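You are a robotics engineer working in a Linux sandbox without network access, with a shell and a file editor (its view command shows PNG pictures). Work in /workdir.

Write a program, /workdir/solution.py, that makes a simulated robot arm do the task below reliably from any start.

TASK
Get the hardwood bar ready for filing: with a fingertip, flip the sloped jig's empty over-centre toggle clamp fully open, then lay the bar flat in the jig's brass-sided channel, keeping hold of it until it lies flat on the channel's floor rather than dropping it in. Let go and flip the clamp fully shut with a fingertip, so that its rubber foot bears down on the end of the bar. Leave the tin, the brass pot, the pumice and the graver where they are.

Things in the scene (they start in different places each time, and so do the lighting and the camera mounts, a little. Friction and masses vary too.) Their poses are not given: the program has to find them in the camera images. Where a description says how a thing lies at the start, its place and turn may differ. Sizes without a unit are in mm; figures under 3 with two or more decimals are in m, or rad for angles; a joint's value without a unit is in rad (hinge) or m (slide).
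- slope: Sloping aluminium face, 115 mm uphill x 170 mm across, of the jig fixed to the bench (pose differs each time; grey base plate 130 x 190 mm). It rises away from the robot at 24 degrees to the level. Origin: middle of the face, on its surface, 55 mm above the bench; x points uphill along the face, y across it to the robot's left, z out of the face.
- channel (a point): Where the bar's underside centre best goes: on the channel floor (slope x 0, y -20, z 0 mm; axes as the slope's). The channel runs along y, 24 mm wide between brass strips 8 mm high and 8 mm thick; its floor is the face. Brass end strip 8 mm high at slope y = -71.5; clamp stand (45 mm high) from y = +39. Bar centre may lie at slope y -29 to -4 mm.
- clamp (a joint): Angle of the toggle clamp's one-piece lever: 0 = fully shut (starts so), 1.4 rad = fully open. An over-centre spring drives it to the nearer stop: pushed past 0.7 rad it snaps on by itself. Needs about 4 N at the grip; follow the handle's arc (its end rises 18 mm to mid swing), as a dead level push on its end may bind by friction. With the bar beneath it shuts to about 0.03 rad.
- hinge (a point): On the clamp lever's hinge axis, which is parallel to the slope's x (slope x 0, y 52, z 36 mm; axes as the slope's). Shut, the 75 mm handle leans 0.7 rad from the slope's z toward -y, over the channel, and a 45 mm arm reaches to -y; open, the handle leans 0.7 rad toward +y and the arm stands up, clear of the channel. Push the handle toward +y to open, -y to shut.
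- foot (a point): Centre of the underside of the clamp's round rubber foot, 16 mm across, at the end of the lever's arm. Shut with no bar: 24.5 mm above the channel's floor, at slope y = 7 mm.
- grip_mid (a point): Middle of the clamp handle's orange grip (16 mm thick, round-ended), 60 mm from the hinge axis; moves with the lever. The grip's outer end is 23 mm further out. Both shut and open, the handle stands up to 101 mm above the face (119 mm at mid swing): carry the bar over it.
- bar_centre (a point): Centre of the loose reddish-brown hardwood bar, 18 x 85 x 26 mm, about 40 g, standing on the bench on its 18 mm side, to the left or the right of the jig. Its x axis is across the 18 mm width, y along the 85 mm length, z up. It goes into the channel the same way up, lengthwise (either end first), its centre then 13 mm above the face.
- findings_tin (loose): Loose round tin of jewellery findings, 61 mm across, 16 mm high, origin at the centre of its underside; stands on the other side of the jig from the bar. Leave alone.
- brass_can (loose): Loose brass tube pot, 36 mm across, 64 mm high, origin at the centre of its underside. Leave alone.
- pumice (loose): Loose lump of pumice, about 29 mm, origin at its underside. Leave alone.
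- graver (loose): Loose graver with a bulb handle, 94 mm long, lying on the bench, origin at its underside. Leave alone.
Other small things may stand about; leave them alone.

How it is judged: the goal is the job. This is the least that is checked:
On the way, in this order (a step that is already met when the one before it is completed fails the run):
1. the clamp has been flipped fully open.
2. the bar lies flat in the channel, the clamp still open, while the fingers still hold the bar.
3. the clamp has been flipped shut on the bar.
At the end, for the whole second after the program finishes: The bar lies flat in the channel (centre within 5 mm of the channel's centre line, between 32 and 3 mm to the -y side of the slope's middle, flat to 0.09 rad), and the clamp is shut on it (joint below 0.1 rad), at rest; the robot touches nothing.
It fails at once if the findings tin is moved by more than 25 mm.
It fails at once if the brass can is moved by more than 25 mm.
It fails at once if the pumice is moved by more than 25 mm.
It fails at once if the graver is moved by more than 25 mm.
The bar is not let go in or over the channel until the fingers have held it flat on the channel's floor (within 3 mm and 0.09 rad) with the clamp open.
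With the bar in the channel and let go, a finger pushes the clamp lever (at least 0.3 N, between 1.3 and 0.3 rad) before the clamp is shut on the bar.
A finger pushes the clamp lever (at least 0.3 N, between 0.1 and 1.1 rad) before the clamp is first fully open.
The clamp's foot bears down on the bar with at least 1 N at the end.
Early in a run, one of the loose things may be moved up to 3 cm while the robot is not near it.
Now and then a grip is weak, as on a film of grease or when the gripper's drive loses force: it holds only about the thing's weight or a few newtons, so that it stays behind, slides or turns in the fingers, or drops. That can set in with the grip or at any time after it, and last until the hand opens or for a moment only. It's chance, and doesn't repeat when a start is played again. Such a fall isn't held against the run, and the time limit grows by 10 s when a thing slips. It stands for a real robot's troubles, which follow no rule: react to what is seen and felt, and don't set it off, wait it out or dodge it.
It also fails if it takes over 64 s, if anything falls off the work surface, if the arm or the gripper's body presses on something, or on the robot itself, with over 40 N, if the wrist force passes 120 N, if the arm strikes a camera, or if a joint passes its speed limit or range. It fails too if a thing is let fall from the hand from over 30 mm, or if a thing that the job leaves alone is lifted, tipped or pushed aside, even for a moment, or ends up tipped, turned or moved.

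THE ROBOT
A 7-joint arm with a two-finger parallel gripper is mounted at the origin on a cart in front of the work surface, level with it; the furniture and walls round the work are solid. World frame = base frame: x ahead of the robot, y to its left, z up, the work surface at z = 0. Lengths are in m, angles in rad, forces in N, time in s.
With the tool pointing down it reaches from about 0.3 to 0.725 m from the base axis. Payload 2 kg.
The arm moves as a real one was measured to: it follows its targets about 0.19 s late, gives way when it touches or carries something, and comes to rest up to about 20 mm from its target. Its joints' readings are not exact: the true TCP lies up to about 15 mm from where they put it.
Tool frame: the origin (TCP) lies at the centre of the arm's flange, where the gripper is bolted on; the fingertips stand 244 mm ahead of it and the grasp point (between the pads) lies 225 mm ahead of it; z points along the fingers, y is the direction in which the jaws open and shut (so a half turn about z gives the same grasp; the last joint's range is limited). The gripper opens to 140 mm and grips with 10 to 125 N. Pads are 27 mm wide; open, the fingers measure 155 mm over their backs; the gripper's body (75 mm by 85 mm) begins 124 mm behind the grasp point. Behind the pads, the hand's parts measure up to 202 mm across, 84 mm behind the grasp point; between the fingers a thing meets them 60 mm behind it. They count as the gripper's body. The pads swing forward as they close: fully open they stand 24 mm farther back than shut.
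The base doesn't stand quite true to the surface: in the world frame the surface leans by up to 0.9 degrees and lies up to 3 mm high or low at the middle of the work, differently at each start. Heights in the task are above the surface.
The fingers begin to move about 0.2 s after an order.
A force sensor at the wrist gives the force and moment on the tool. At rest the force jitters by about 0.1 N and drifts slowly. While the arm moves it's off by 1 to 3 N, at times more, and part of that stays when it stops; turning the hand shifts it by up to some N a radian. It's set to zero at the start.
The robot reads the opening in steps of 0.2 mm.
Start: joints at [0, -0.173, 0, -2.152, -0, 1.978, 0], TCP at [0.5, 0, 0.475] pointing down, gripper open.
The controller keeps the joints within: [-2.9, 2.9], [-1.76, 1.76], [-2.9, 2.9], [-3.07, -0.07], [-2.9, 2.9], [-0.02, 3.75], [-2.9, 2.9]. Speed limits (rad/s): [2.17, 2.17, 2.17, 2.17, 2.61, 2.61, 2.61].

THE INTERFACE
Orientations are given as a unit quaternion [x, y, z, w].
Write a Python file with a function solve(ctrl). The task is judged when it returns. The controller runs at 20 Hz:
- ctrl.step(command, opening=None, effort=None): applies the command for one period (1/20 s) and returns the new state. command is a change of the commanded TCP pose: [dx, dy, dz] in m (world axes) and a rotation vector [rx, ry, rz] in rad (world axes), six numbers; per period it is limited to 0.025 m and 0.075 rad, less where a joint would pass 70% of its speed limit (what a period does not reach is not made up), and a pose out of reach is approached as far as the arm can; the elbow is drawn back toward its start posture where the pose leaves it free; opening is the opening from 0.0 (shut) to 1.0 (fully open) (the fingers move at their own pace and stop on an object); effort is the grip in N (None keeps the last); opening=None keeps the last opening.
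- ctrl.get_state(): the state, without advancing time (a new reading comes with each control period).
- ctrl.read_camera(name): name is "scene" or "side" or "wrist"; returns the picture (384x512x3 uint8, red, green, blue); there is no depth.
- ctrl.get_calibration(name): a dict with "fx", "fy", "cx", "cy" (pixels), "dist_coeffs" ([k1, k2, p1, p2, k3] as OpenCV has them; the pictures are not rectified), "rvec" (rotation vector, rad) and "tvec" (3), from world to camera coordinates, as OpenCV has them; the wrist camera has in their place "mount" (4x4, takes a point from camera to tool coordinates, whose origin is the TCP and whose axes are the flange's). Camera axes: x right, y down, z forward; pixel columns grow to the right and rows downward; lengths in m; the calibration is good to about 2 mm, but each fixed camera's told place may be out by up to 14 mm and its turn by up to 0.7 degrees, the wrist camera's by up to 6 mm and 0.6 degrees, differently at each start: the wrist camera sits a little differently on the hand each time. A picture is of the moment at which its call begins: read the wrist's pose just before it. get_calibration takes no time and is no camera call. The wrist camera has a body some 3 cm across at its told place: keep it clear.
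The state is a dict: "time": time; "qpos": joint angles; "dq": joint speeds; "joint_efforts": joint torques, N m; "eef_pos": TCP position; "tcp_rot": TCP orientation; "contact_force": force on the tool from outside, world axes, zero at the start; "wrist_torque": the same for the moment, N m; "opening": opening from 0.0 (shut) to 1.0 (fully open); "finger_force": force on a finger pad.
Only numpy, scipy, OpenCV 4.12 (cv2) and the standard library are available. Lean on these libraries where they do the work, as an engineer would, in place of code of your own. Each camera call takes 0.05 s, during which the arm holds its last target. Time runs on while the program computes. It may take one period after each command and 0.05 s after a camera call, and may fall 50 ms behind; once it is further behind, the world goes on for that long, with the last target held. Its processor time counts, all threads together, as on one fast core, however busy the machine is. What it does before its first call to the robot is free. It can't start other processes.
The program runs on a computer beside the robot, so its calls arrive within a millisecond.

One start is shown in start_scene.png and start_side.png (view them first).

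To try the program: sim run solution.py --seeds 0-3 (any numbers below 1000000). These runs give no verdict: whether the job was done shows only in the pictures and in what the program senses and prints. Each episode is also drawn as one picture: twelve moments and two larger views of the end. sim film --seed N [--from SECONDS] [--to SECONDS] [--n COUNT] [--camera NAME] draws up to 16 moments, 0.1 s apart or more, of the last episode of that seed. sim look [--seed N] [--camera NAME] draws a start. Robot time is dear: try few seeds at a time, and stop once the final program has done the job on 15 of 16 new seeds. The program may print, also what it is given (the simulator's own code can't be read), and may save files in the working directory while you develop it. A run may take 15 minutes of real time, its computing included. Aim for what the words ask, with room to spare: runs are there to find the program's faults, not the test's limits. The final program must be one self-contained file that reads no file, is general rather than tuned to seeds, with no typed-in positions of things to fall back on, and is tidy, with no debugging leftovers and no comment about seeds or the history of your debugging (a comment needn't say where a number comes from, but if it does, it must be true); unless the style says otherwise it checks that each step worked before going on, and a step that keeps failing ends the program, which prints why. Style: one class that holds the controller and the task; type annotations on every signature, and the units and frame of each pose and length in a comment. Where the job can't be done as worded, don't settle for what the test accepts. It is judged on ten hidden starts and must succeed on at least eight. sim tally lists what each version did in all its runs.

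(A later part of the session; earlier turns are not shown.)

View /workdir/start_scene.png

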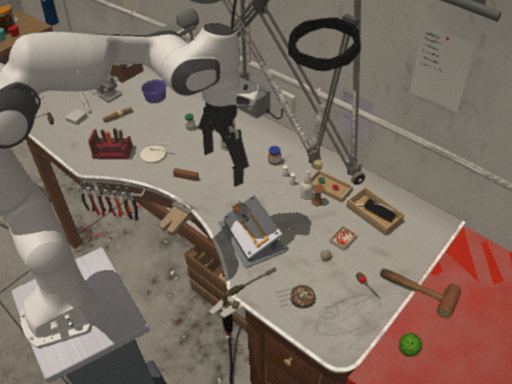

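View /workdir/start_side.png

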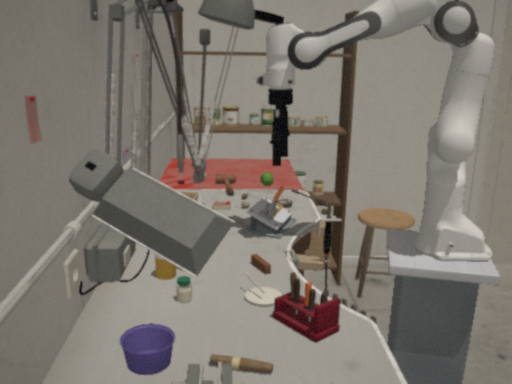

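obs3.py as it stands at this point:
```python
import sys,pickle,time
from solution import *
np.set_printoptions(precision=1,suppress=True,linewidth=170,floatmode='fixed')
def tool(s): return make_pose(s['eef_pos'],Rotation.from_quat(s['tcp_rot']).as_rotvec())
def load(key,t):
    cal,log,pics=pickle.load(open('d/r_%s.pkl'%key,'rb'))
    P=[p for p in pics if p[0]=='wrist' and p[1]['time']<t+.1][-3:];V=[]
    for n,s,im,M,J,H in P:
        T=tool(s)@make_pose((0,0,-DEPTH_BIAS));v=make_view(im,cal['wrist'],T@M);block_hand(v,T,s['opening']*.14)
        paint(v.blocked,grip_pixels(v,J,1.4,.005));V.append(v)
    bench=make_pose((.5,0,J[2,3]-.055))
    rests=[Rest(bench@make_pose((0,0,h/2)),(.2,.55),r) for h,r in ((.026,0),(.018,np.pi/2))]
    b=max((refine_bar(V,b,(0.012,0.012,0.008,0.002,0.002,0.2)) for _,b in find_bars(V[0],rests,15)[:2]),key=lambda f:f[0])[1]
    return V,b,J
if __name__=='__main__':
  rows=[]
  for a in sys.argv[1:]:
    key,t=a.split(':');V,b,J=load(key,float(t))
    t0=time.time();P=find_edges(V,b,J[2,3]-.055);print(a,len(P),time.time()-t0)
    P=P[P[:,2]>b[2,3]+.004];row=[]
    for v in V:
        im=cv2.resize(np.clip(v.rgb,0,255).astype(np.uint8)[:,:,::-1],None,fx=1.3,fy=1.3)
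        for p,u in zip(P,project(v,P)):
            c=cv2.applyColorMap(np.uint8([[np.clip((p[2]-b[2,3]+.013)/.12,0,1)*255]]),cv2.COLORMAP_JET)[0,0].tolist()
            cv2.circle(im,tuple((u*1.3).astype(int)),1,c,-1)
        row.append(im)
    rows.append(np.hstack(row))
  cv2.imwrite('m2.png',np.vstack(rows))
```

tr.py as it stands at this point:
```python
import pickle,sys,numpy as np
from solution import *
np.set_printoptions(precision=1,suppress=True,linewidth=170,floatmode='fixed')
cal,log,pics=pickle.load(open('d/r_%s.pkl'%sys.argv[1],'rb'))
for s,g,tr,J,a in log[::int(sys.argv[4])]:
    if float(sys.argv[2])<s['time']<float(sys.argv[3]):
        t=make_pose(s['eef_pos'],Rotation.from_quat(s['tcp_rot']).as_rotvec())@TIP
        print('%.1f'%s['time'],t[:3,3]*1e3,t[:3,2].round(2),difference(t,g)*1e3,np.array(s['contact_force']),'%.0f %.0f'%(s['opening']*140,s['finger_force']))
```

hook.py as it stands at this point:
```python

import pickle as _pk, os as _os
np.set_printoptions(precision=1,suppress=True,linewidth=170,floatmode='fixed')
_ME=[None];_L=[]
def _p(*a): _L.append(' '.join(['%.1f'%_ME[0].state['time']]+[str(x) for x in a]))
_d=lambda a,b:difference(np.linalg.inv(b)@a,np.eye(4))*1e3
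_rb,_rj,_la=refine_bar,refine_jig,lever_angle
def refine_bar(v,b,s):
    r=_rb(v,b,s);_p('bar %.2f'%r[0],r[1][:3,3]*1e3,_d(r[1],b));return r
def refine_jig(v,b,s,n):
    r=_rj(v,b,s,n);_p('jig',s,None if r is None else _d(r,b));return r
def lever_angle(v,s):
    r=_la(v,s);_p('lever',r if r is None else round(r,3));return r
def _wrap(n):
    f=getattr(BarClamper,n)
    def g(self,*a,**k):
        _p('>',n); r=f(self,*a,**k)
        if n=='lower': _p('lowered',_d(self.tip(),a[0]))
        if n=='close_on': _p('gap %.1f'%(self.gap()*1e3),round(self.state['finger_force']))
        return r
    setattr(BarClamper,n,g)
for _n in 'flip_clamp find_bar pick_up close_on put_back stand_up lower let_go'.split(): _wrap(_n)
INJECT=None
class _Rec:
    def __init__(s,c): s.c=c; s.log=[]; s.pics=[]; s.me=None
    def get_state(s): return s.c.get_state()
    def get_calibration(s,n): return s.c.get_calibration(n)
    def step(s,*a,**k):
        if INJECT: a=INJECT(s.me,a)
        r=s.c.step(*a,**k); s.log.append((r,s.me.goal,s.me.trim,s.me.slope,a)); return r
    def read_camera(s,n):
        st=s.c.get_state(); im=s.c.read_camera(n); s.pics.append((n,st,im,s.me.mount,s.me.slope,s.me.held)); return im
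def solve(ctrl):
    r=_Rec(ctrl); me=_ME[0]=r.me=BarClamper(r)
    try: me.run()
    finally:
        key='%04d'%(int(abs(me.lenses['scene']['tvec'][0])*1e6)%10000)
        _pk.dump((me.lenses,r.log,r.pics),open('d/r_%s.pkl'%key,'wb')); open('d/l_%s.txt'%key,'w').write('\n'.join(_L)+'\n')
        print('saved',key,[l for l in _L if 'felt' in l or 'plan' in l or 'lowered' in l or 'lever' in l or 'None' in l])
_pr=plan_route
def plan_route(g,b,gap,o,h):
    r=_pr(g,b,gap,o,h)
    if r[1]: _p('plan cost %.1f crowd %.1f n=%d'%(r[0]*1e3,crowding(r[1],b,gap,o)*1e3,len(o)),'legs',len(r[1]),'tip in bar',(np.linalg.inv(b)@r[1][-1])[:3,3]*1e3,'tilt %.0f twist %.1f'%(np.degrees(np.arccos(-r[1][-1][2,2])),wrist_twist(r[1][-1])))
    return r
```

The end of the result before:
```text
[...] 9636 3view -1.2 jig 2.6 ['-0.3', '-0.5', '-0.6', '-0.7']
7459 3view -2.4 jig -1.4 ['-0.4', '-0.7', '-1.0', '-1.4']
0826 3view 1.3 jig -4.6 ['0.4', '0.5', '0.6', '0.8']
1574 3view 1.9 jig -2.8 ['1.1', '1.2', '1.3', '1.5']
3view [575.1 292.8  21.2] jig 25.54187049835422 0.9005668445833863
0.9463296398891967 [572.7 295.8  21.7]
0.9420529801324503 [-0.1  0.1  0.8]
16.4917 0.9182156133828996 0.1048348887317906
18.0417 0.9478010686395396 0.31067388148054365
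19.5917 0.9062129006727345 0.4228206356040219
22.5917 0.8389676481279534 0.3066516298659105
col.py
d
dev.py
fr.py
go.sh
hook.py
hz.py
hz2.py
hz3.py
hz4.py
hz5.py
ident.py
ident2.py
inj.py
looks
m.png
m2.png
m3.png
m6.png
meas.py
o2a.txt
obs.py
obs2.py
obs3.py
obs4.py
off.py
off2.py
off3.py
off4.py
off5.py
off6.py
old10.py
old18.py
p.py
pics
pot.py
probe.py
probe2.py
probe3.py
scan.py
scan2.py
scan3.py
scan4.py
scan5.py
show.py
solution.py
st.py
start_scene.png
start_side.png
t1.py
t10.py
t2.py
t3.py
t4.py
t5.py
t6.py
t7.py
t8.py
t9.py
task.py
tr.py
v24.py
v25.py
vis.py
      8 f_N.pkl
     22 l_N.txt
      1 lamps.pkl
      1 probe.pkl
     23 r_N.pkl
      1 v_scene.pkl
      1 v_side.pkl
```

```bash
cd /workdir; ls looks | head -5; ls looks | wc -l; cat > hz6.py <<'E'
from obs3 import *
import glob,os,v24
for f in sorted(glob.glob('d/r_*.pkl'),key=os.path.getmtime)[::-1]:
    try: cal,log,pics=pickle.load(open(f,'rb'))
    except Exception: continue
    if len(pics[0])!=6: continue
    J=[p[4] for p in pics if p[4] is not None][1]
    rests=[Rest(make_pose((.5,0,J[2,3]-.042)),(.2,.55),0)]
    n,s,im,M,_,_=[p for p in pics if p[0]=='scene'][0];L=cal['scene']
    vs=make_view(im,L,np.linalg.inv(make_pose(np.ravel(L['tvec']),L['rvec'])))
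    n,s,im,M,_,_=[p for p in pics if p[0]=='wrist'][1]
    T=tool(s);vw=make_view(im,cal['wrist'],T@M);block_hand(vw,T,.14)
    o=[]
    for v in (vs,vw):
        for fb in (v24.find_bars,find_bars):
            r=fb(v,rests);o.append(('%.2f(%d,%d)'%(r[0][0],*r[0][1][:2,3]*100) if r else '-').ljust(14))
    print(f[4:8],*o)
E
python hz6.py; python off3.py 4263:10.0 6566:11.5 2>&1 | tail -4
```

```text
scene_0.png
scene_1.png
scene_10.png
scene_11.png
scene_12.png
244
4263 0.76(56,29)    0.76(56,29)    0.84(56,29)    0.84(56,29)   
6566 0.77(50,-38)   0.77(50,-38)   0.64(55,-10)   0.58(32,29)   
8761 0.79(52,-34)   0.79(52,-34)   0.53(32,28)    0.53(32,28)   
9950 0.56(52,-22)   0.56(52,-22)   0.92(51,-22)   0.92(51,-22)  
7450 0.79(59,34)    0.79(59,34)    0.85(59,31)    0.85(59,31)   
4784 0.76(58,27)    0.76(58,27)    0.80(57,25)    0.80(57,25)   
2443 0.77(46,-23)   0.77(46,-23)   0.84(47,-23)   0.84(47,-23)  
7459 0.81(53,15)    0.80(53,15)    0.87(54,17)    0.87(54,17)   
9636 0.85(54,30)    0.85(54,30)    0.88(55,30)    0.88(55,30)   
1793 0.76(51,30)    0.76(51,30)    0.87(53,27)    0.87(53,27)   
1424 0.79(56,-40)   0.79(56,-40)   0.55(32,29)    0.55(32,29)   
6471 0.74(51,-21)   0.74(51,-21)   0.89(50,-23)   0.89(50,-23)  
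5214 0.76(52,16)    0.74(52,16)    0.92(54,16)    0.92(54,16)   
0826 0.83(63,-21)   0.83(63,-21)   0.54(32,29)    0.54(32,29)   
1574 0.79(59,-26)   0.79(59,-26)   0.55(32,29)    0.55(32,29)   
4247 0.81(50,-32)   0.81(50,-32)   0.55(32,29)    0.55(32,29)   
3241 0.80(43,34)    0.80(43,34)    0.81(45,31)    0.81(45,31)   
9200 0.74(60,27)    0.72(60,27)    0.58(32,29)    0.58(32,29)   
9384 0.79(53,-40)   0.79(53,-40)   0.57(32,29)    0.57(32,29)   
7190 0.79(49,-32)   0.79(49,-32)   0.67(52,-22)   0.58(32,29)   
9259 0.78(47,-22)   0.78(47,-22)   0.90(48,-24)   0.91(48,-24)  
4271 0.80(61,-25)   0.80(61,-25)   0.61(64,-11)   0.54(32,29)   
6404 0.88(63,-26)   0.88(63,-26)   0.76(65,-9)    0.63(30,33)   
4263:10.0
   cost 0.0 crowd 0.0 n=640 side [0.0 0.0] tip [-0.0 -0.0  1.5] tilt 0 twist 0.1 t=0.02
6566:11.5
   cost 0.0 crowd 0.0 n=617 side [0.0 0.0] tip [0.0 0.0 1.5] tilt 0 twist 0.9 t=0.02
```

```bash
cd /workdir; sim run solution.py --seeds 2000
```

```text
seed 2000: ran (33.49 s, 0.34 s of it while the program computed)
  peaks (forces smoothed over 0.04 s; joint_speed as a share of its limit): {'wrist_N': 13.32, 'joint_speed': 0.69}
  printed:
    The bar is clamped in the channel.
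seed 2000 drawn, picture: /workdir/pics/film_57_2000.png
1 run
```

View /workdir/pics/film_57_2000.png

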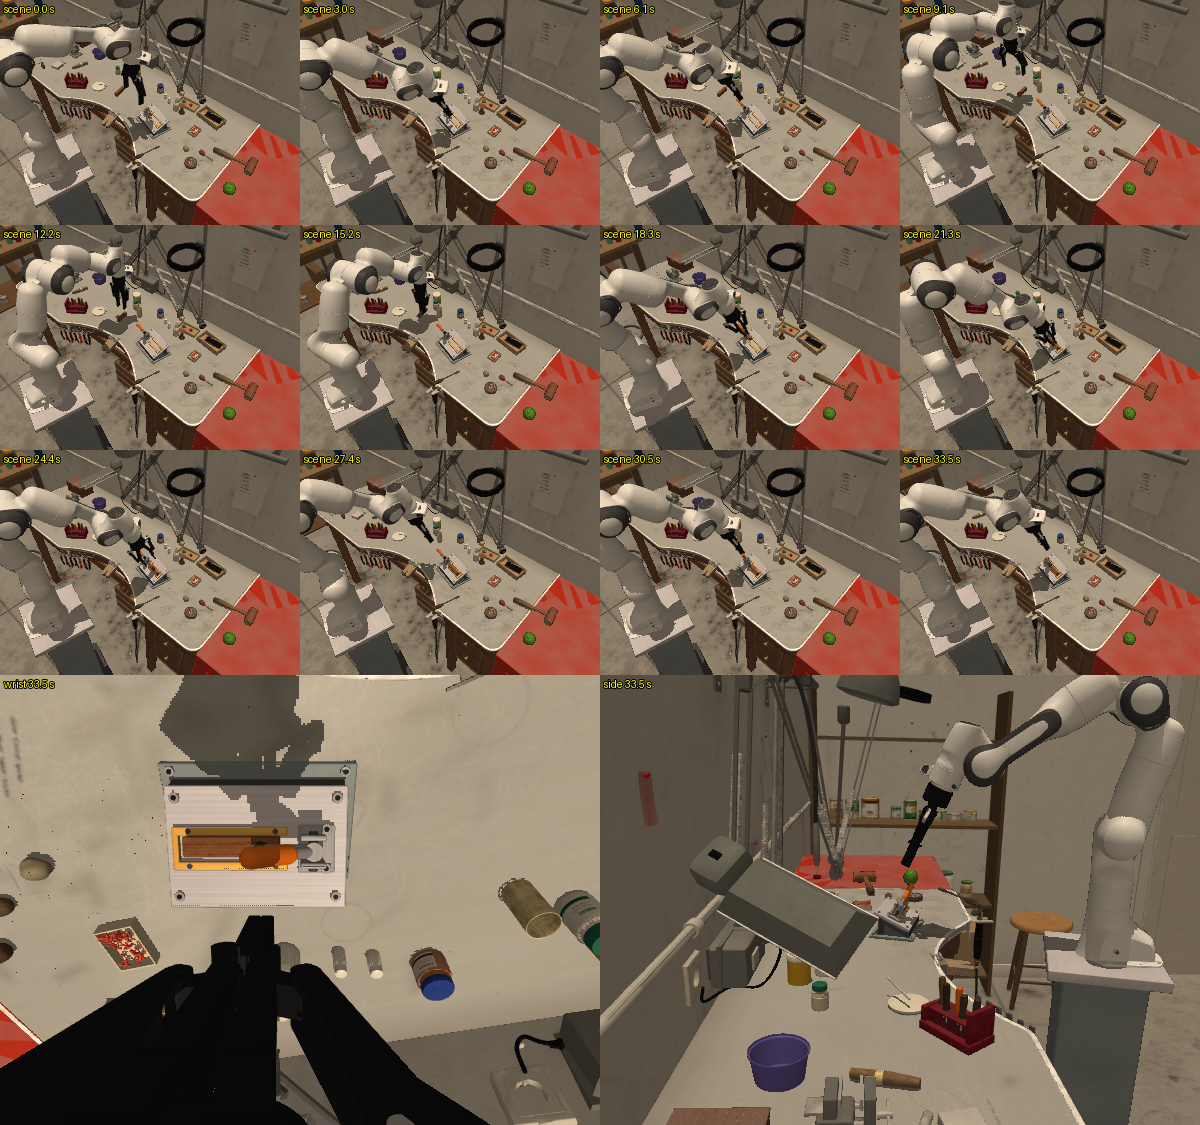

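```bash
cd /workdir; sim run solution.py --seeds 3000-3003
```

```text
seed 3000: ran (35.93 s, 0.73 s of it while the program computed)
  peaks (forces smoothed over 0.04 s; joint_speed as a share of its limit): {'wrist_N': 15.58, 'joint_speed': 0.58}
  printed:
    The bar is clamped in the channel.
seed 3001: ran (37.37 s, 0.87 s of it while the program computed)
  peaks (forces smoothed over 0.04 s; joint_speed as a share of its limit): {'wrist_N': 14.56, 'joint_speed': 0.57}
  printed:
    The bar is clamped in the channel.
seed 3002: ran (44.06 s, 1.16 s of it while the program computed)
  peaks (forces smoothed over 0.04 s; joint_speed as a share of its limit): {'wrist_N': 13.3, 'joint_speed': 0.4}
  printed:
    The bar is clamped in the channel.
seed 3003: ran (38.36 s, 1.16 s of it while the program computed)
  peaks (forces smoothed over 0.04 s; joint_speed as a share of its limit): {'wrist_N': 13.75, 'joint_speed': 0.57}
  printed:
    The bar is clamped in the channel.
seed 3000 drawn, picture: /workdir/pics/film_61_3000.png
seed 3001 drawn, picture: /workdir/pics/film_61_3001.png
seed 3002 drawn, picture: /workdir/pics/film_61_3002.png
seed 3003 drawn, picture: /workdir/pics/film_61_3003.png
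4 run
```

```bash
cd /workdir; sim run solution.py --seeds 3004-3007; cat > ends.py <<'E'
import cv2,sys,glob,os,numpy as np
T=[]
for s in sys.argv[1:]:
    im=cv2.imread(max(glob.glob('pics/film_*_%s.png'%s),key=os.path.getmtime))[675:,:600].copy()
    cv2.putText(im,s,(10,45),0,1,(0,0,255),2);T.append(im[:,50:550])
cv2.imwrite('m.png',np.vstack([np.hstack(T[i:i+4]) for i in range(0,len(T),4)]))
E
python ends.py $(seq 3000 3007)
```

View /workdir/m.png

```text
seed 3004: ran (36.52 s, 0.37 s of it while the program computed)
  peaks (forces smoothed over 0.04 s; joint_speed as a share of its limit): {'wrist_N': 15.25, 'joint_speed': 0.57}
  printed:
    The bar is clamped in the channel.
seed 3005: stopped at 50.61 s: the arm or the gripper's body pressed on something with over 40 N (gripper body/arm wrist3 on magnifier_arm c2) (50.61 s, 2.24 s of it while the program computed)
  peaks (forces smoothed over 0.04 s; joint_speed as a share of its limit): {'wrist_N': 33.26, 'joint_speed': 0.53}
  printed:
    26.0 s, lay the bar in the channel: the bar has shifted in the fingers
    44.9 s, lay the bar in the channel: the hand met something on its way
    45.6 s, lay the bar in the channel: the hand met something on its way
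    46.5 s, lay the bar in the channel: the hand met something on its way
seed 3006: ran (34.77 s, 0.57 s of it while the program computed)
  peaks (forces smoothed over 0.04 s; joint_speed as a share of its limit): {'wrist_N': 13.52, 'joint_speed': 0.57}
  printed:
    The bar is clamped in the channel.
seed 3007: ran (36.25 s, 0.8 s of it while the program computed)
  peaks (forces smoothed over 0.04 s; joint_speed as a share of its limit): {'wrist_N': 13.13, 'joint_speed': 0.64}
  printed:
    The bar is clamped in the channel.
seed 3004 drawn, picture: /workdir/pics/film_65_3004.png
seed 3005 drawn, picture: /workdir/pics/film_65_3005.png
seed 3006 drawn, picture: /workdir/pics/film_65_3006.png
seed 3007 drawn, picture: /workdir/pics/film_65_3007.png
4 run
```

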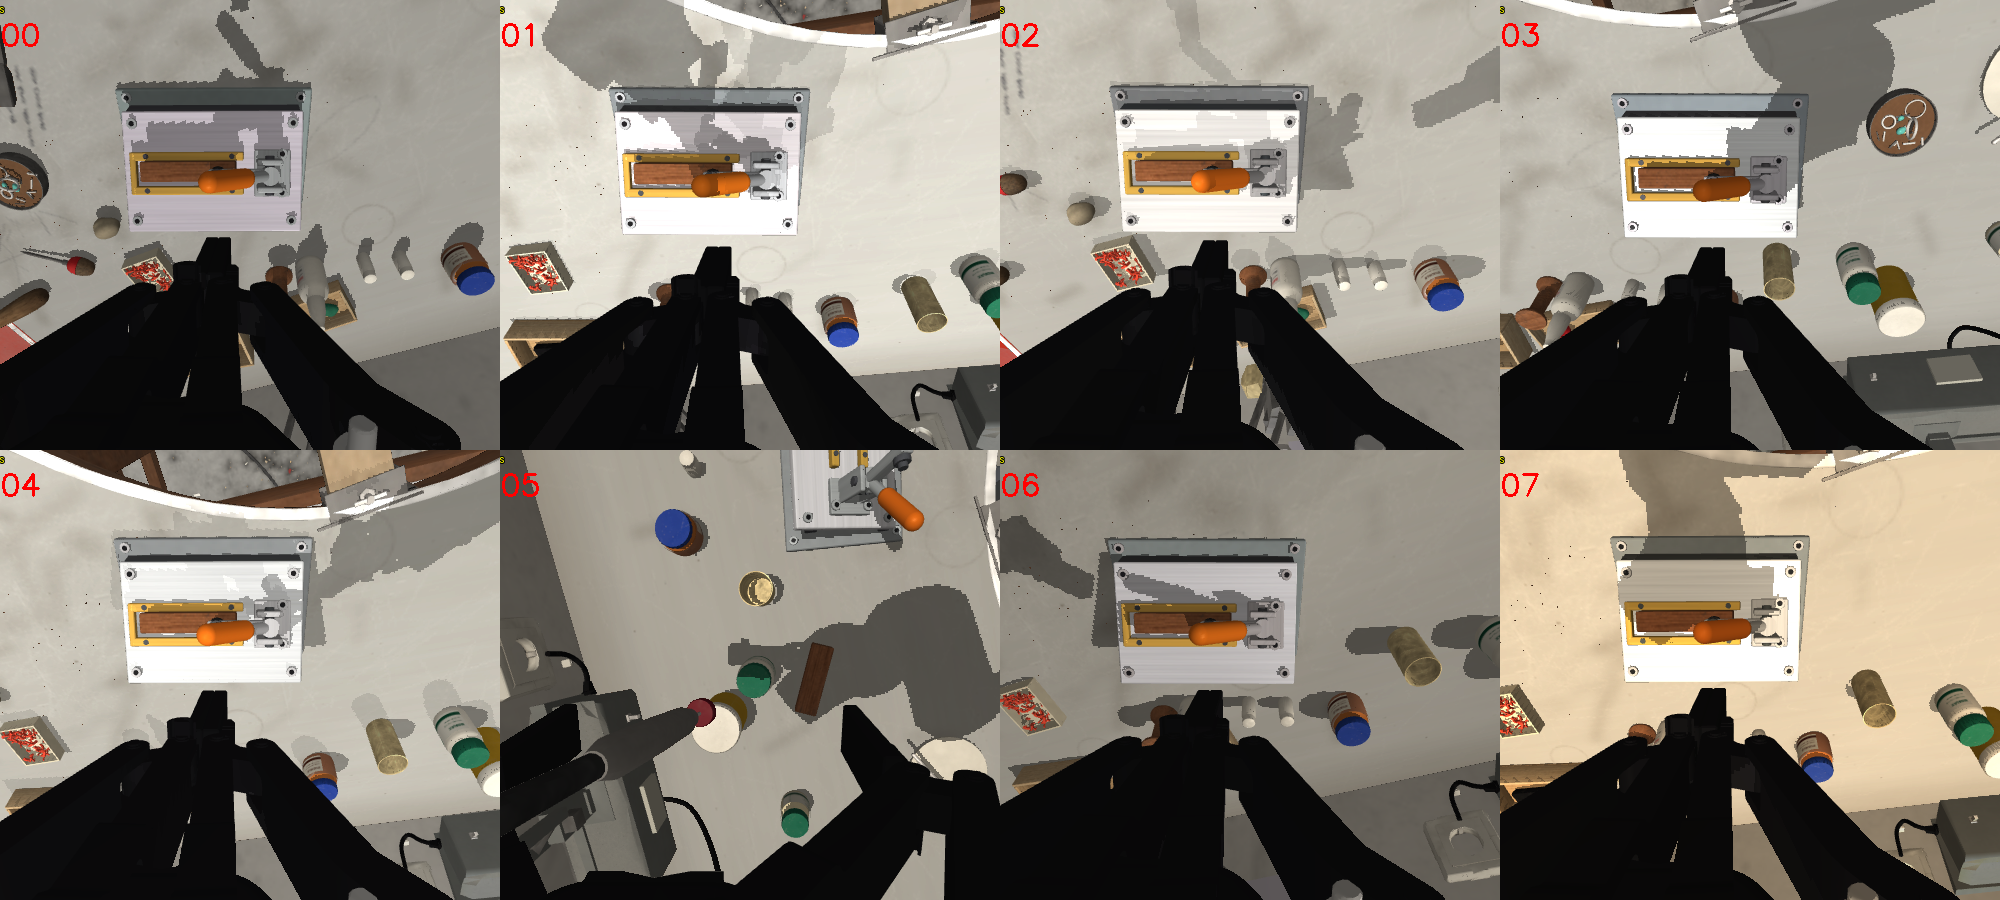

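```bash
cd /workdir; sim film --seed 3005 --from 12 --to 50.5 --n 16 --camera wrist;  sim film --seed 3005 --from 12 --to 50.5 --n 16 --camera side; sim film --seed 3005 --from 12 --to 50.5 --n 16 --camera scene; sim tally | tail -8
```

```text
picture: /workdir/pics/part_9_3005.png
picture: /workdir/pics/part_10_3005.png
picture: /workdir/pics/part_11_3005.png
version 20, dev.py: 2 runs, on seeds 21,44; peak wrist force 14 N, highest fall 0 mm, largest shift of a thing to be left alone 0 mm
version 21, solution.py: 4 runs, on seeds 1000-1003; peak wrist force 14 N, highest fall 1 mm, largest shift of a thing to be left alone 0 mm
version 22, dev.py: 1 runs, on seeds 1000; peak wrist force 17 N, highest fall 0 mm, largest shift of a thing to be left alone 0 mm
version 23, dev.py: 1 runs, on seeds 1001; peak wrist force 15 N, highest fall 0 mm, largest shift of a thing to be left alone 0 mm
version 24, solution.py: 4 runs, on seeds 2000-2003; peak wrist force 16 N, highest fall 0 mm, largest shift of a thing to be left alone 0 mm
version 25, dev.py: 1 runs, on seeds 2000; peak wrist force 10 N, highest fall 0 mm, largest shift of a thing to be left alone 0 mm
version 26, dev.py: 1 runs, on seeds 2000; peak wrist force 14 N, highest fall 0 mm, largest shift of a thing to be left alone 0 mm
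version 27, solution.py as it stands: 9 runs, on seeds 2000,3000-3007; peak wrist force 33 N, highest fall 0 mm, largest shift of a thing to be left alone 0 mm
```

View /workdir/pics/part_9_3005.png

View /workdir/pics/part_10_3005.png

View /workdir/pics/part_11_3005.png

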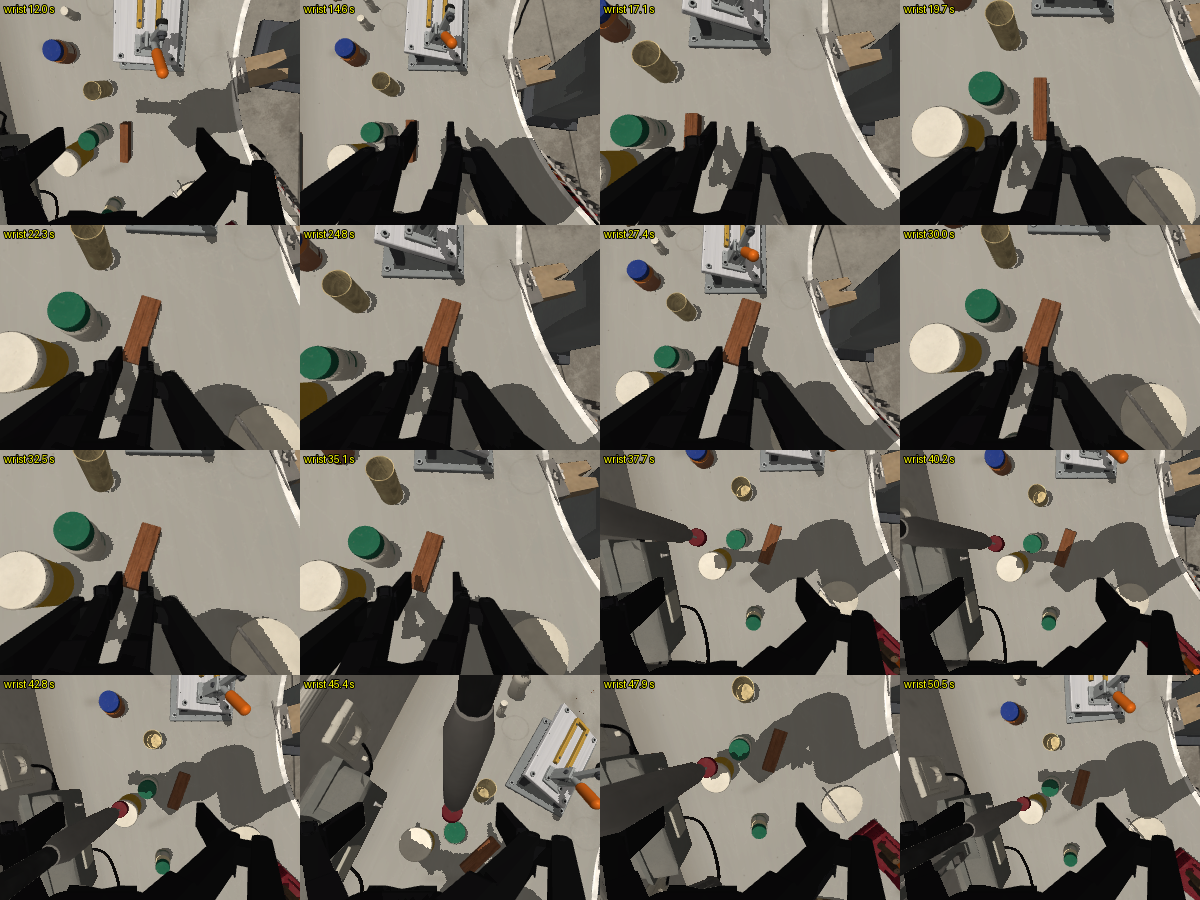

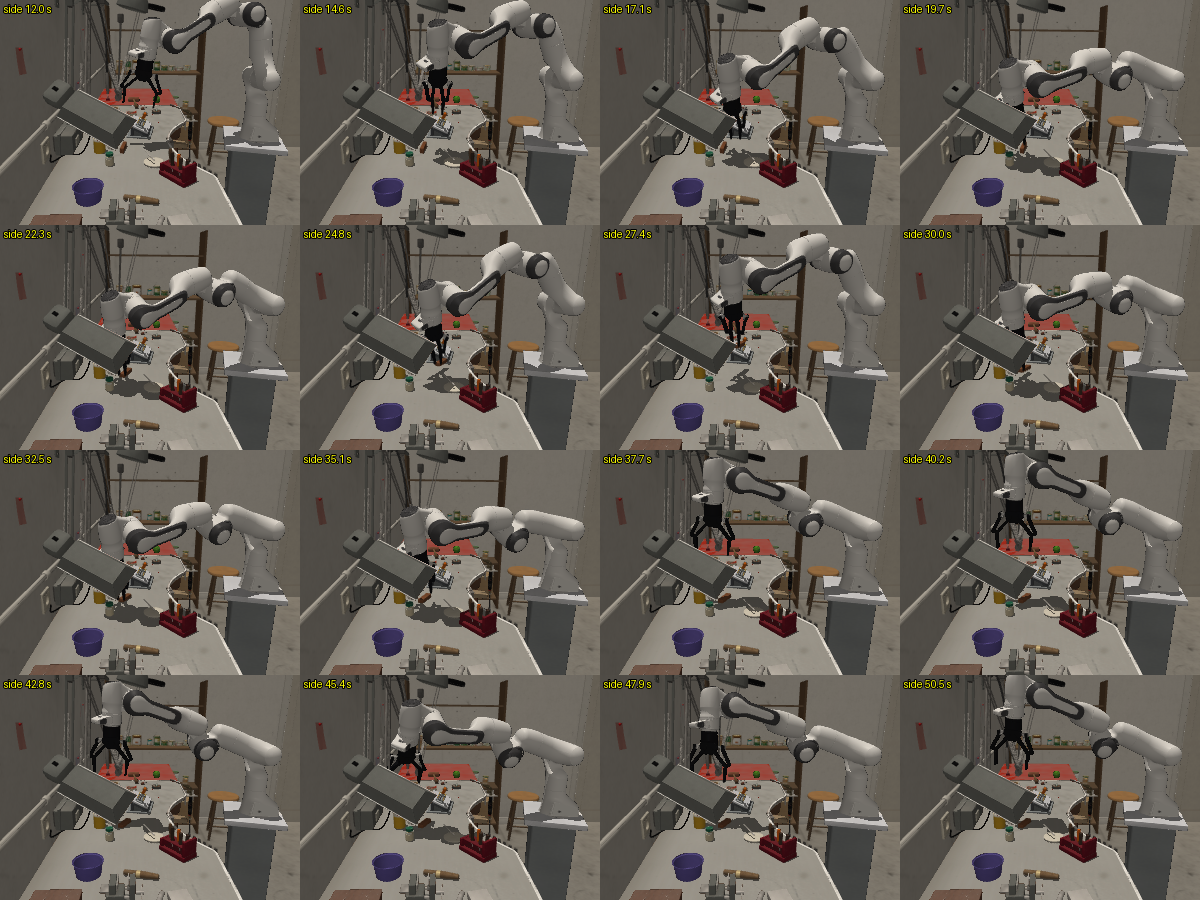

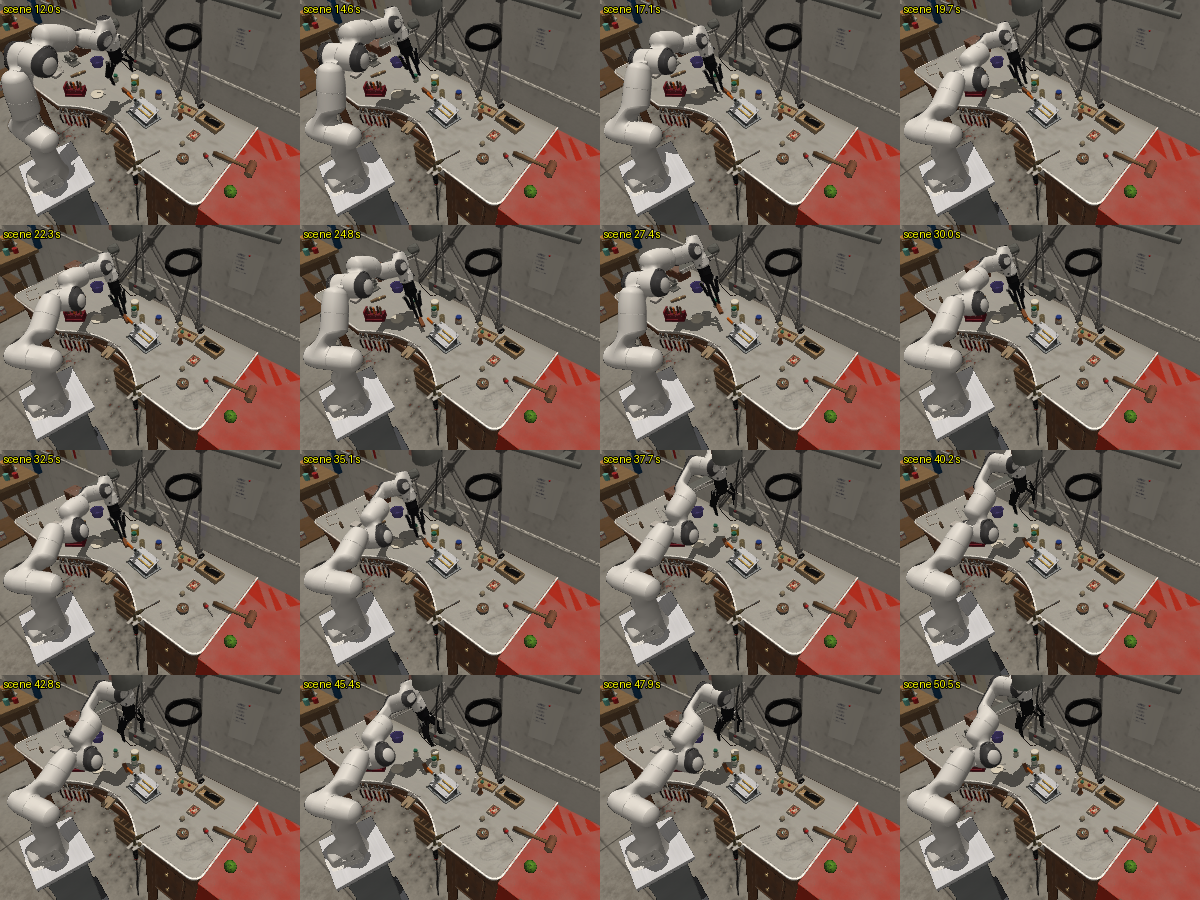

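```bash
cd /workdir; sed 's/^    try: me.run()/    me.load_bar=(lambda f: lambda: f() if me.state["time"]<20 else 1\/0)(me.load_bar)\n    try: me.run()/' hook.py > hook2.py; cat solution.py hook2.py > dev.py; sim run dev.py --seeds 3005 | grep -e saved -e 'lay the' -e '^seed'; cat $(ls -t d/l_*|head -1)
```

```text
seed 3005: stopped at 25.32 s: the program stopped with an error, or used up its computing time (25.32 s, 0.77 s of it while the program computed)
    25.3 s, lay the bar in the channel: the bar has shifted in the fingers
    saved 7089 ['6.7 lever 1.45', '12.1 plan cost 104.9 crowd 103.3 n=955 legs 4 tip in bar [-0.0 -0.0  1.5] tilt 0 twist 1.2', '12.1 plan cost 21.4 crowd 0.9 n=955 legs 4 tip in bar [ 0.0 24.0  3.7] tilt 23 twist 1.2']
seed 3005 drawn, picture: /workdir/pics/film_66_3005.png
1.1 jig 0.009 [  0.7   4.4  14.5  -9.0   3.3 -44.9]
1.1 > flip_clamp
6.7 jig 0.003 [-0.1  0.2  0.2 -1.1  0.6 -2.8]
6.7 lever 1.45
6.7 > find_bar
12.1 bar 0.91 [643.1 335.8  26.8] [ -0.3  -0.1   0.2  -0.1  -0.4 -34.3]
12.1 bar 0.91 [643.1 335.8  26.8] [ -0.3  -0.1   0.2  -0.1  -0.4 -34.3]
12.1 bar 0.92 [642.7 335.3  26.8] [-0.4 -0.4 -0.0 -0.0 -0.0 -0.0]
12.1 bar 0.92 [643.5 335.8  26.8] [ 0.4  0.0 -0.0 -0.0 -0.0  0.0]
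12.1 bar 0.91 [643.1 336.2  26.8] [ 0.1  0.4 -0.0 -0.0 -0.0 -0.0]
12.1 > pick_up
12.1 plan cost 104.9 crowd 103.3 n=955 legs 4 tip in bar [-0.0 -0.0  1.5] tilt 0 twist 1.2
12.1 plan cost 21.4 crowd 0.9 n=955 legs 4 tip in bar [ 0.0 24.0  3.7] tilt 23 twist 1.2
18.6 bar 0.93 [638.9 336.9  29.6] [-4.1  1.5  2.8  0.1 -0.4 18.7]
21.1 > close_on
21.5 gap 22.6 35
21.5 bar 0.42 [639.0 328.2  29.6] [-0.8 -8.7 -0.0 -0.3  0.0 -0.6]
25.3 bar 0.42 [580.9 283.1 188.0] [ -0.7   1.0  -1.3 -11.3  -0.2   0.6]
```

```bash
cd /workdir; python obs3.py 7089:12.1; cp m2.png m3.png; python off3.py 7089:12.1; python tr.py 7089 17.5 22.5 2; cat show.py; python - <<'E'
from obs3 import *
cal,log,pics=pickle.load(open('d/r_7089.pkl','rb'))
P=[p for p in pics if p[0]=='wrist'];print([round(p[1]['time'],1) for p in P])
cv2.imwrite('m.png',np.vstack([np.hstack([cv2.resize(p[2][:,:,::-1],None,fx=1.3,fy=1.3) for p in P[-3:]]),cv2.resize(cv2.imread('m3.png'),(1998,499))]))
E
```

View /workdir/m.png

View /workdir/m2.png

```text
7089:12.1 2467 0.5058588981628418
7089:12.1
   cost 104.9 crowd 103.3 n=955 side [-28.3  28.3] tip [-0.0 -0.0  1.5] tilt 0 twist 1.2 t=0.05
   cost 21.4 crowd 0.9 n=955 side [-56.6 -56.6] tip [ 0.0 24.0  3.7] tilt 23 twist 1.2 t=0.60
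17.6 [602.5 336.5  63.7] [ 0.0 -0.4 -0.9] [-15.5 -14.8   2.0   1.1  -0.6   4.2] [ 1.1 -2.4  0.4] 36 0
17.7 [608.1 341.8  63.8] [ 0.0 -0.4 -0.9] [-15.0 -14.7   2.0  -0.2   1.3   2.8] [ 1.1 -2.1  0.5] 36 0
17.8 [613.8 347.1  64.0] [ 0.0 -0.4 -0.9] [-14.2 -14.2   2.2  -2.1   3.3   1.3] [ 1.5 -2.5  1.0] 36 0
17.9 [619.2 352.2  64.4] [ 0.0 -0.4 -0.9] [-12.9 -13.3   2.6  -5.2   5.7  -0.3] [ 1.0 -2.3  0.6] 36 0
18.0 [622.3 355.3  63.9] [ 0.0 -0.4 -0.9] [-13.2 -13.6   2.1 -13.4  13.3  -2.6] [ 1.9 -1.3  3.3] 36 0
18.1 [623.0 356.0  58.3] [ 0.0 -0.4 -0.9] [-15.0 -15.4  -3.4 -22.5  25.6  -7.1] [ 0.4 -2.1 -0.2] 36 0
18.2 [630.4 360.7  55.1] [ 0.0 -0.4 -0.9] [ -8.9 -11.9  -6.6 -13.1  15.2  -6.0] [ 1.4 -1.7  0.2] 36 0
18.3 [635.7 364.5  55.2] [ 0.0 -0.4 -0.9] [-3.8 -8.4 -6.6 -3.4  5.4 -3.2] [ 1.8 -2.0 -0.1] 36 0
18.4 [638.4 367.3  57.1] [ 0.0 -0.4 -0.9] [-1.1 -5.5 -4.7  2.7 -1.6 -0.4] [ 1.3 -2.2  0.8] 36 0
18.5 [639.3 369.6  59.2] [ 0.0 -0.4 -0.9] [-0.2 -3.2 -2.6  6.1 -5.9  1.8] [ 1.4 -1.7  1.1] 36 0
18.6 [639.4 371.2  60.6] [ 0.1 -0.4 -0.9] [-0.1 -1.6 -1.2  7.5 -8.2  3.2] [ 1.4 -2.2  0.6] 36 0
18.7 [638.8 372.2  61.3] [ 0.1 -0.4 -0.9] [-0.7 -0.6 -0.4  7.6 -8.5  3.7] [ 1.2 -2.1  0.6] 36 0
18.8 [639.5 371.9  62.0] [ 0.1 -0.4 -0.9] [  0.1  -0.6   1.0   5.5 -11.5   3.5] [ 1.1 -2.5  0.2] 36 0
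18.9 [641.9 371.2  64.7] [ 0.1 -0.4 -0.9] [  2.7  -0.8   4.9   2.2 -19.8   3.0] [ 1.1 -2.1  0.3] 36 0
19.0 [643.5 370.6  66.8] [ 0.1 -0.4 -0.9] [  4.5  -0.7   8.7  -0.6 -26.0   1.6] [ 1.3 -2.3  0.7] 36 0
19.1 [643.9 370.6  67.1] [ 0.1 -0.4 -0.9] [  5.1   0.2  11.1  -2.5 -28.2   1.3] [ 0.9 -2.1  1.1] 36 0
19.2 [644.9 371.8  65.3] [ 0.1 -0.4 -0.9] [  6.4   2.5  11.7  -0.9 -30.8   2.8] [ 1.2 -1.6  1.6] 36 0
19.3 [646.0 372.7  60.5] [ 0.1 -0.4 -0.9] [  7.8   4.5   9.6   0.4 -31.8   4.9] [ 1.2 -1.7  0.9] 36 0
19.4 [646.6 372.4  54.7] [ 0.1 -0.4 -0.9] [  8.7   5.3   6.5   0.4 -30.6   6.3] [ 1.2 -2.2  0.6] 36 0
19.5 [646.7 371.3  49.7] [ 0.1 -0.4 -0.9] [  9.1   5.4   4.2  -0.1 -28.0   6.5] [ 1.3 -2.0  0.6] 36 0
19.6 [646.5 370.1  46.6] [ 0.1 -0.4 -0.9] [  9.3   5.3   3.8  -0.3 -25.6   5.9] [ 0.8 -0.8  5.5] 36 3
19.7 [646.1 369.8  47.3] [ 0.1 -0.4 -0.9] [  9.2   6.1   7.0   1.4 -24.8   5.5] [ 1.7 -1.9  1.4] 36 0
19.8 [645.1 368.5  46.5] [ 0.1 -0.4 -0.9] [  8.5   5.8   8.5   1.5 -22.1   4.7] [ 1.6 -0.9  4.6] 36 2
19.9 [644.2 367.5  46.5] [ 0.1 -0.4 -0.9] [  7.8   5.6  10.4   2.2 -20.1   4.1] [ 1.3 -0.8  4.7] 36 2
20.0 [643.0 366.5  46.2] [ 0.1 -0.4 -0.9] [  6.7   5.2  11.6   2.2 -17.5   3.8] [ 1.1 -0.9  5.8] 36 3
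20.1 [641.3 365.3  45.8] [ 0.1 -0.4 -0.9] [  5.2   4.4  12.2   1.4 -14.2   3.4] [ 0.6 -0.7  6.9] 36 3
20.2 [639.0 363.5  44.8] [ 0.1 -0.4 -0.9] [ 2.9  2.8 11.5 -1.2 -9.2  2.8] [ 1.0 -1.7  4.0] 36 1
20.3 [637.4 361.2  39.9] [ 0.1 -0.4 -0.9] [ 1.4  0.5  6.6 -4.2 -4.0  3.0] [ 1.3 -2.7  1.3] 36 0
20.4 [635.9 358.9  33.7] [ 0.1 -0.4 -0.9] [-0.2 -1.8  0.4 -7.9  1.4  3.5] [ 0.8 -2.3  0.4] 36 0
20.5 [635.0 357.5  30.2] [ 0.0 -0.4 -0.9] [ -1.1  -3.2  -3.1 -10.0   4.5   3.8] [ 0.9 -2.0  0.7] 36 0
20.6 [634.8 357.3  29.6] [ 0.0 -0.4 -0.9] [ -1.3  -3.4  -3.7 -10.2   5.1   3.9] [ 0.9 -2.0  1.4] 36 0
20.7 [635.1 357.7  30.2] [ 0.0 -0.4 -0.9] [-1.0 -3.0 -3.1 -9.2  4.0  4.1] [ 1.0 -2.2  0.8] 36 0
20.8 [635.5 358.3  30.9] [ 0.0 -0.4 -0.9] [-0.6 -2.4 -2.4 -7.7  2.8  4.6] [ 1.1 -2.5  1.0] 36 0
20.9 [635.8 359.0  31.7] [ 0.1 -0.4 -0.9] [-0.3 -1.7 -1.6 -6.0  1.7  5.1] [ 1.6 -2.6  1.0] 36 0
21.0 [635.9 359.6  32.5] [ 0.1 -0.4 -0.9] [-0.2 -1.1 -0.8 -4.6  0.9  5.2] [ 1.1 -2.5  1.0] 36 0
21.1 [635.9 360.2  33.2] [ 0.1 -0.4 -0.9] [-0.2 -0.5 -0.1 -3.4  0.2  4.7] [ 1.3 -1.9  0.7] 36 0
21.2 [635.9 360.6  33.6] [ 0.1 -0.4 -0.9] [-0.2 -0.1  0.3 -2.5 -0.4  4.1] [ 1.6 -2.3  0.6] 36 0
21.3 [635.8 360.9  33.7] [ 0.1 -0.4 -0.9] [-0.3  0.1  0.4 -2.0 -0.6  3.7] [ 1.6 -1.8  2.5] 26 8
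21.4 [636.0 361.2  34.5] [ 0.1 -0.4 -0.9] [-0.1  0.5  1.3 -0.9 -1.4  3.6] [ 1.7 -2.3  0.8] 23 35
21.5 [635.9 361.4  34.5] [ 0.1 -0.4 -0.9] [-0.2  0.6  1.2 -0.7 -1.3  3.6] [ 1.5 -2.2  0.6] 23 35
21.7 [635.7 361.6  34.4] [ 0.1 -0.4 -0.9] [-0.5  0.5  0.3 -0.5 -1.0  4.1] [ 1.8 -2.2  0.7] 23 35
21.8 [635.1 361.9  33.8] [ 0.1 -0.4 -0.9] [-1.4 -0.1 -2.5  0.6  0.8  5.5] [ 1.5 -2.4  3.8] 23 35
21.9 [635.0 361.9  33.8] [ 0.0 -0.4 -0.9] [-1.8 -1.5 -5.7  1.9  1.7  6.9] [ 2.0 -2.1  3.6] 23 35
22.0 [634.2 361.7  34.0] [ 0.0 -0.4 -0.9] [-3.1 -3.3 -9.3  2.6  4.5  8.1] [ 2.2 -2.2  1.3] 23 35
22.1 [630.7 361.3  34.9] [ 0.0 -0.4 -0.9] [ -7.1  -5.5 -12.6   0.6  13.3   8.1] [ 1.5 -2.4 -0.4] 23 35
22.2 [627.7 361.4  39.0] [ 0.0 -0.4 -0.9] [-10.6  -7.1 -12.8  -2.4  20.1   7.2] [ 0.8 -2.5 -0.2] 23 36
22.3 [626.2 362.7  45.7] [ 0.0 -0.4 -0.9] [-12.5  -7.5 -10.0  -4.5  23.0   4.7] [ 1.1 -2.5 -0.6] 22 36
22.4 [625.4 364.6  53.1] [ 0.0 -0.4 -0.9] [-13.7  -7.0  -5.7  -5.9  24.9  -1.2] [ 0.8 -1.8  0.1] 22 36
22.5 [626.4 367.7  57.5] [ 0.0 -0.4 -0.9] [-13.0  -4.8  -3.5  -0.9  22.5  -5.3] [ 1.3 -2.0  0.6] 22 36
import sys,pickle
from vis import *
np.set_printoptions(precision=1,suppress=True,linewidth=170,floatmode='fixed')
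cal,log,pics=pickle.load(open('d/r_%s.pkl'%sys.argv[1],'rb'))
def tool(s): return make_pose(s['eef_pos'],Rotation.from_quat(s['tcp_rot']).as_rotvec())
out=[]
for n,s,im,M,J,H in pics:
    if n!='wrist': continue
    im=im[:,:,::-1].copy();cv2.putText(im,'%.1f'%s['time'],(5,20),0,.6,(0,255,0),2);out.append(im)
if len(sys.argv)>2 and sys.argv[2]!='-': out=out[int(sys.argv[2]):][:16]
while len(out)%4: out.append(0*out[0])
cv2.imwrite('m.png',np.vstack([np.hstack(out[i:i+4]) for i in range(0,len(out),4)]))
if len(sys.argv)>3:
  for s,g,tr,J,a in log:
    if float(sys.argv[3])<=s['time']<=float(sys.argv[4]):
        Ji=np.linalg.inv(J);t=tool(s)@make_pose((0,0,.244))
        print('%.2f'%s['time'],(Ji@g)[:3,3]*1e3,difference(Ji@t,Ji@g)*1e3,Ji[:3,:3]@s['contact_force'],'%.1f %.0f'%(s['opening']*140,s['finger_force']))
[0.0, 0.1, 1.1, 6.7, 8.2, 10.4, 11.2, 12.1, 18.6, 21.5, 25.3]
```

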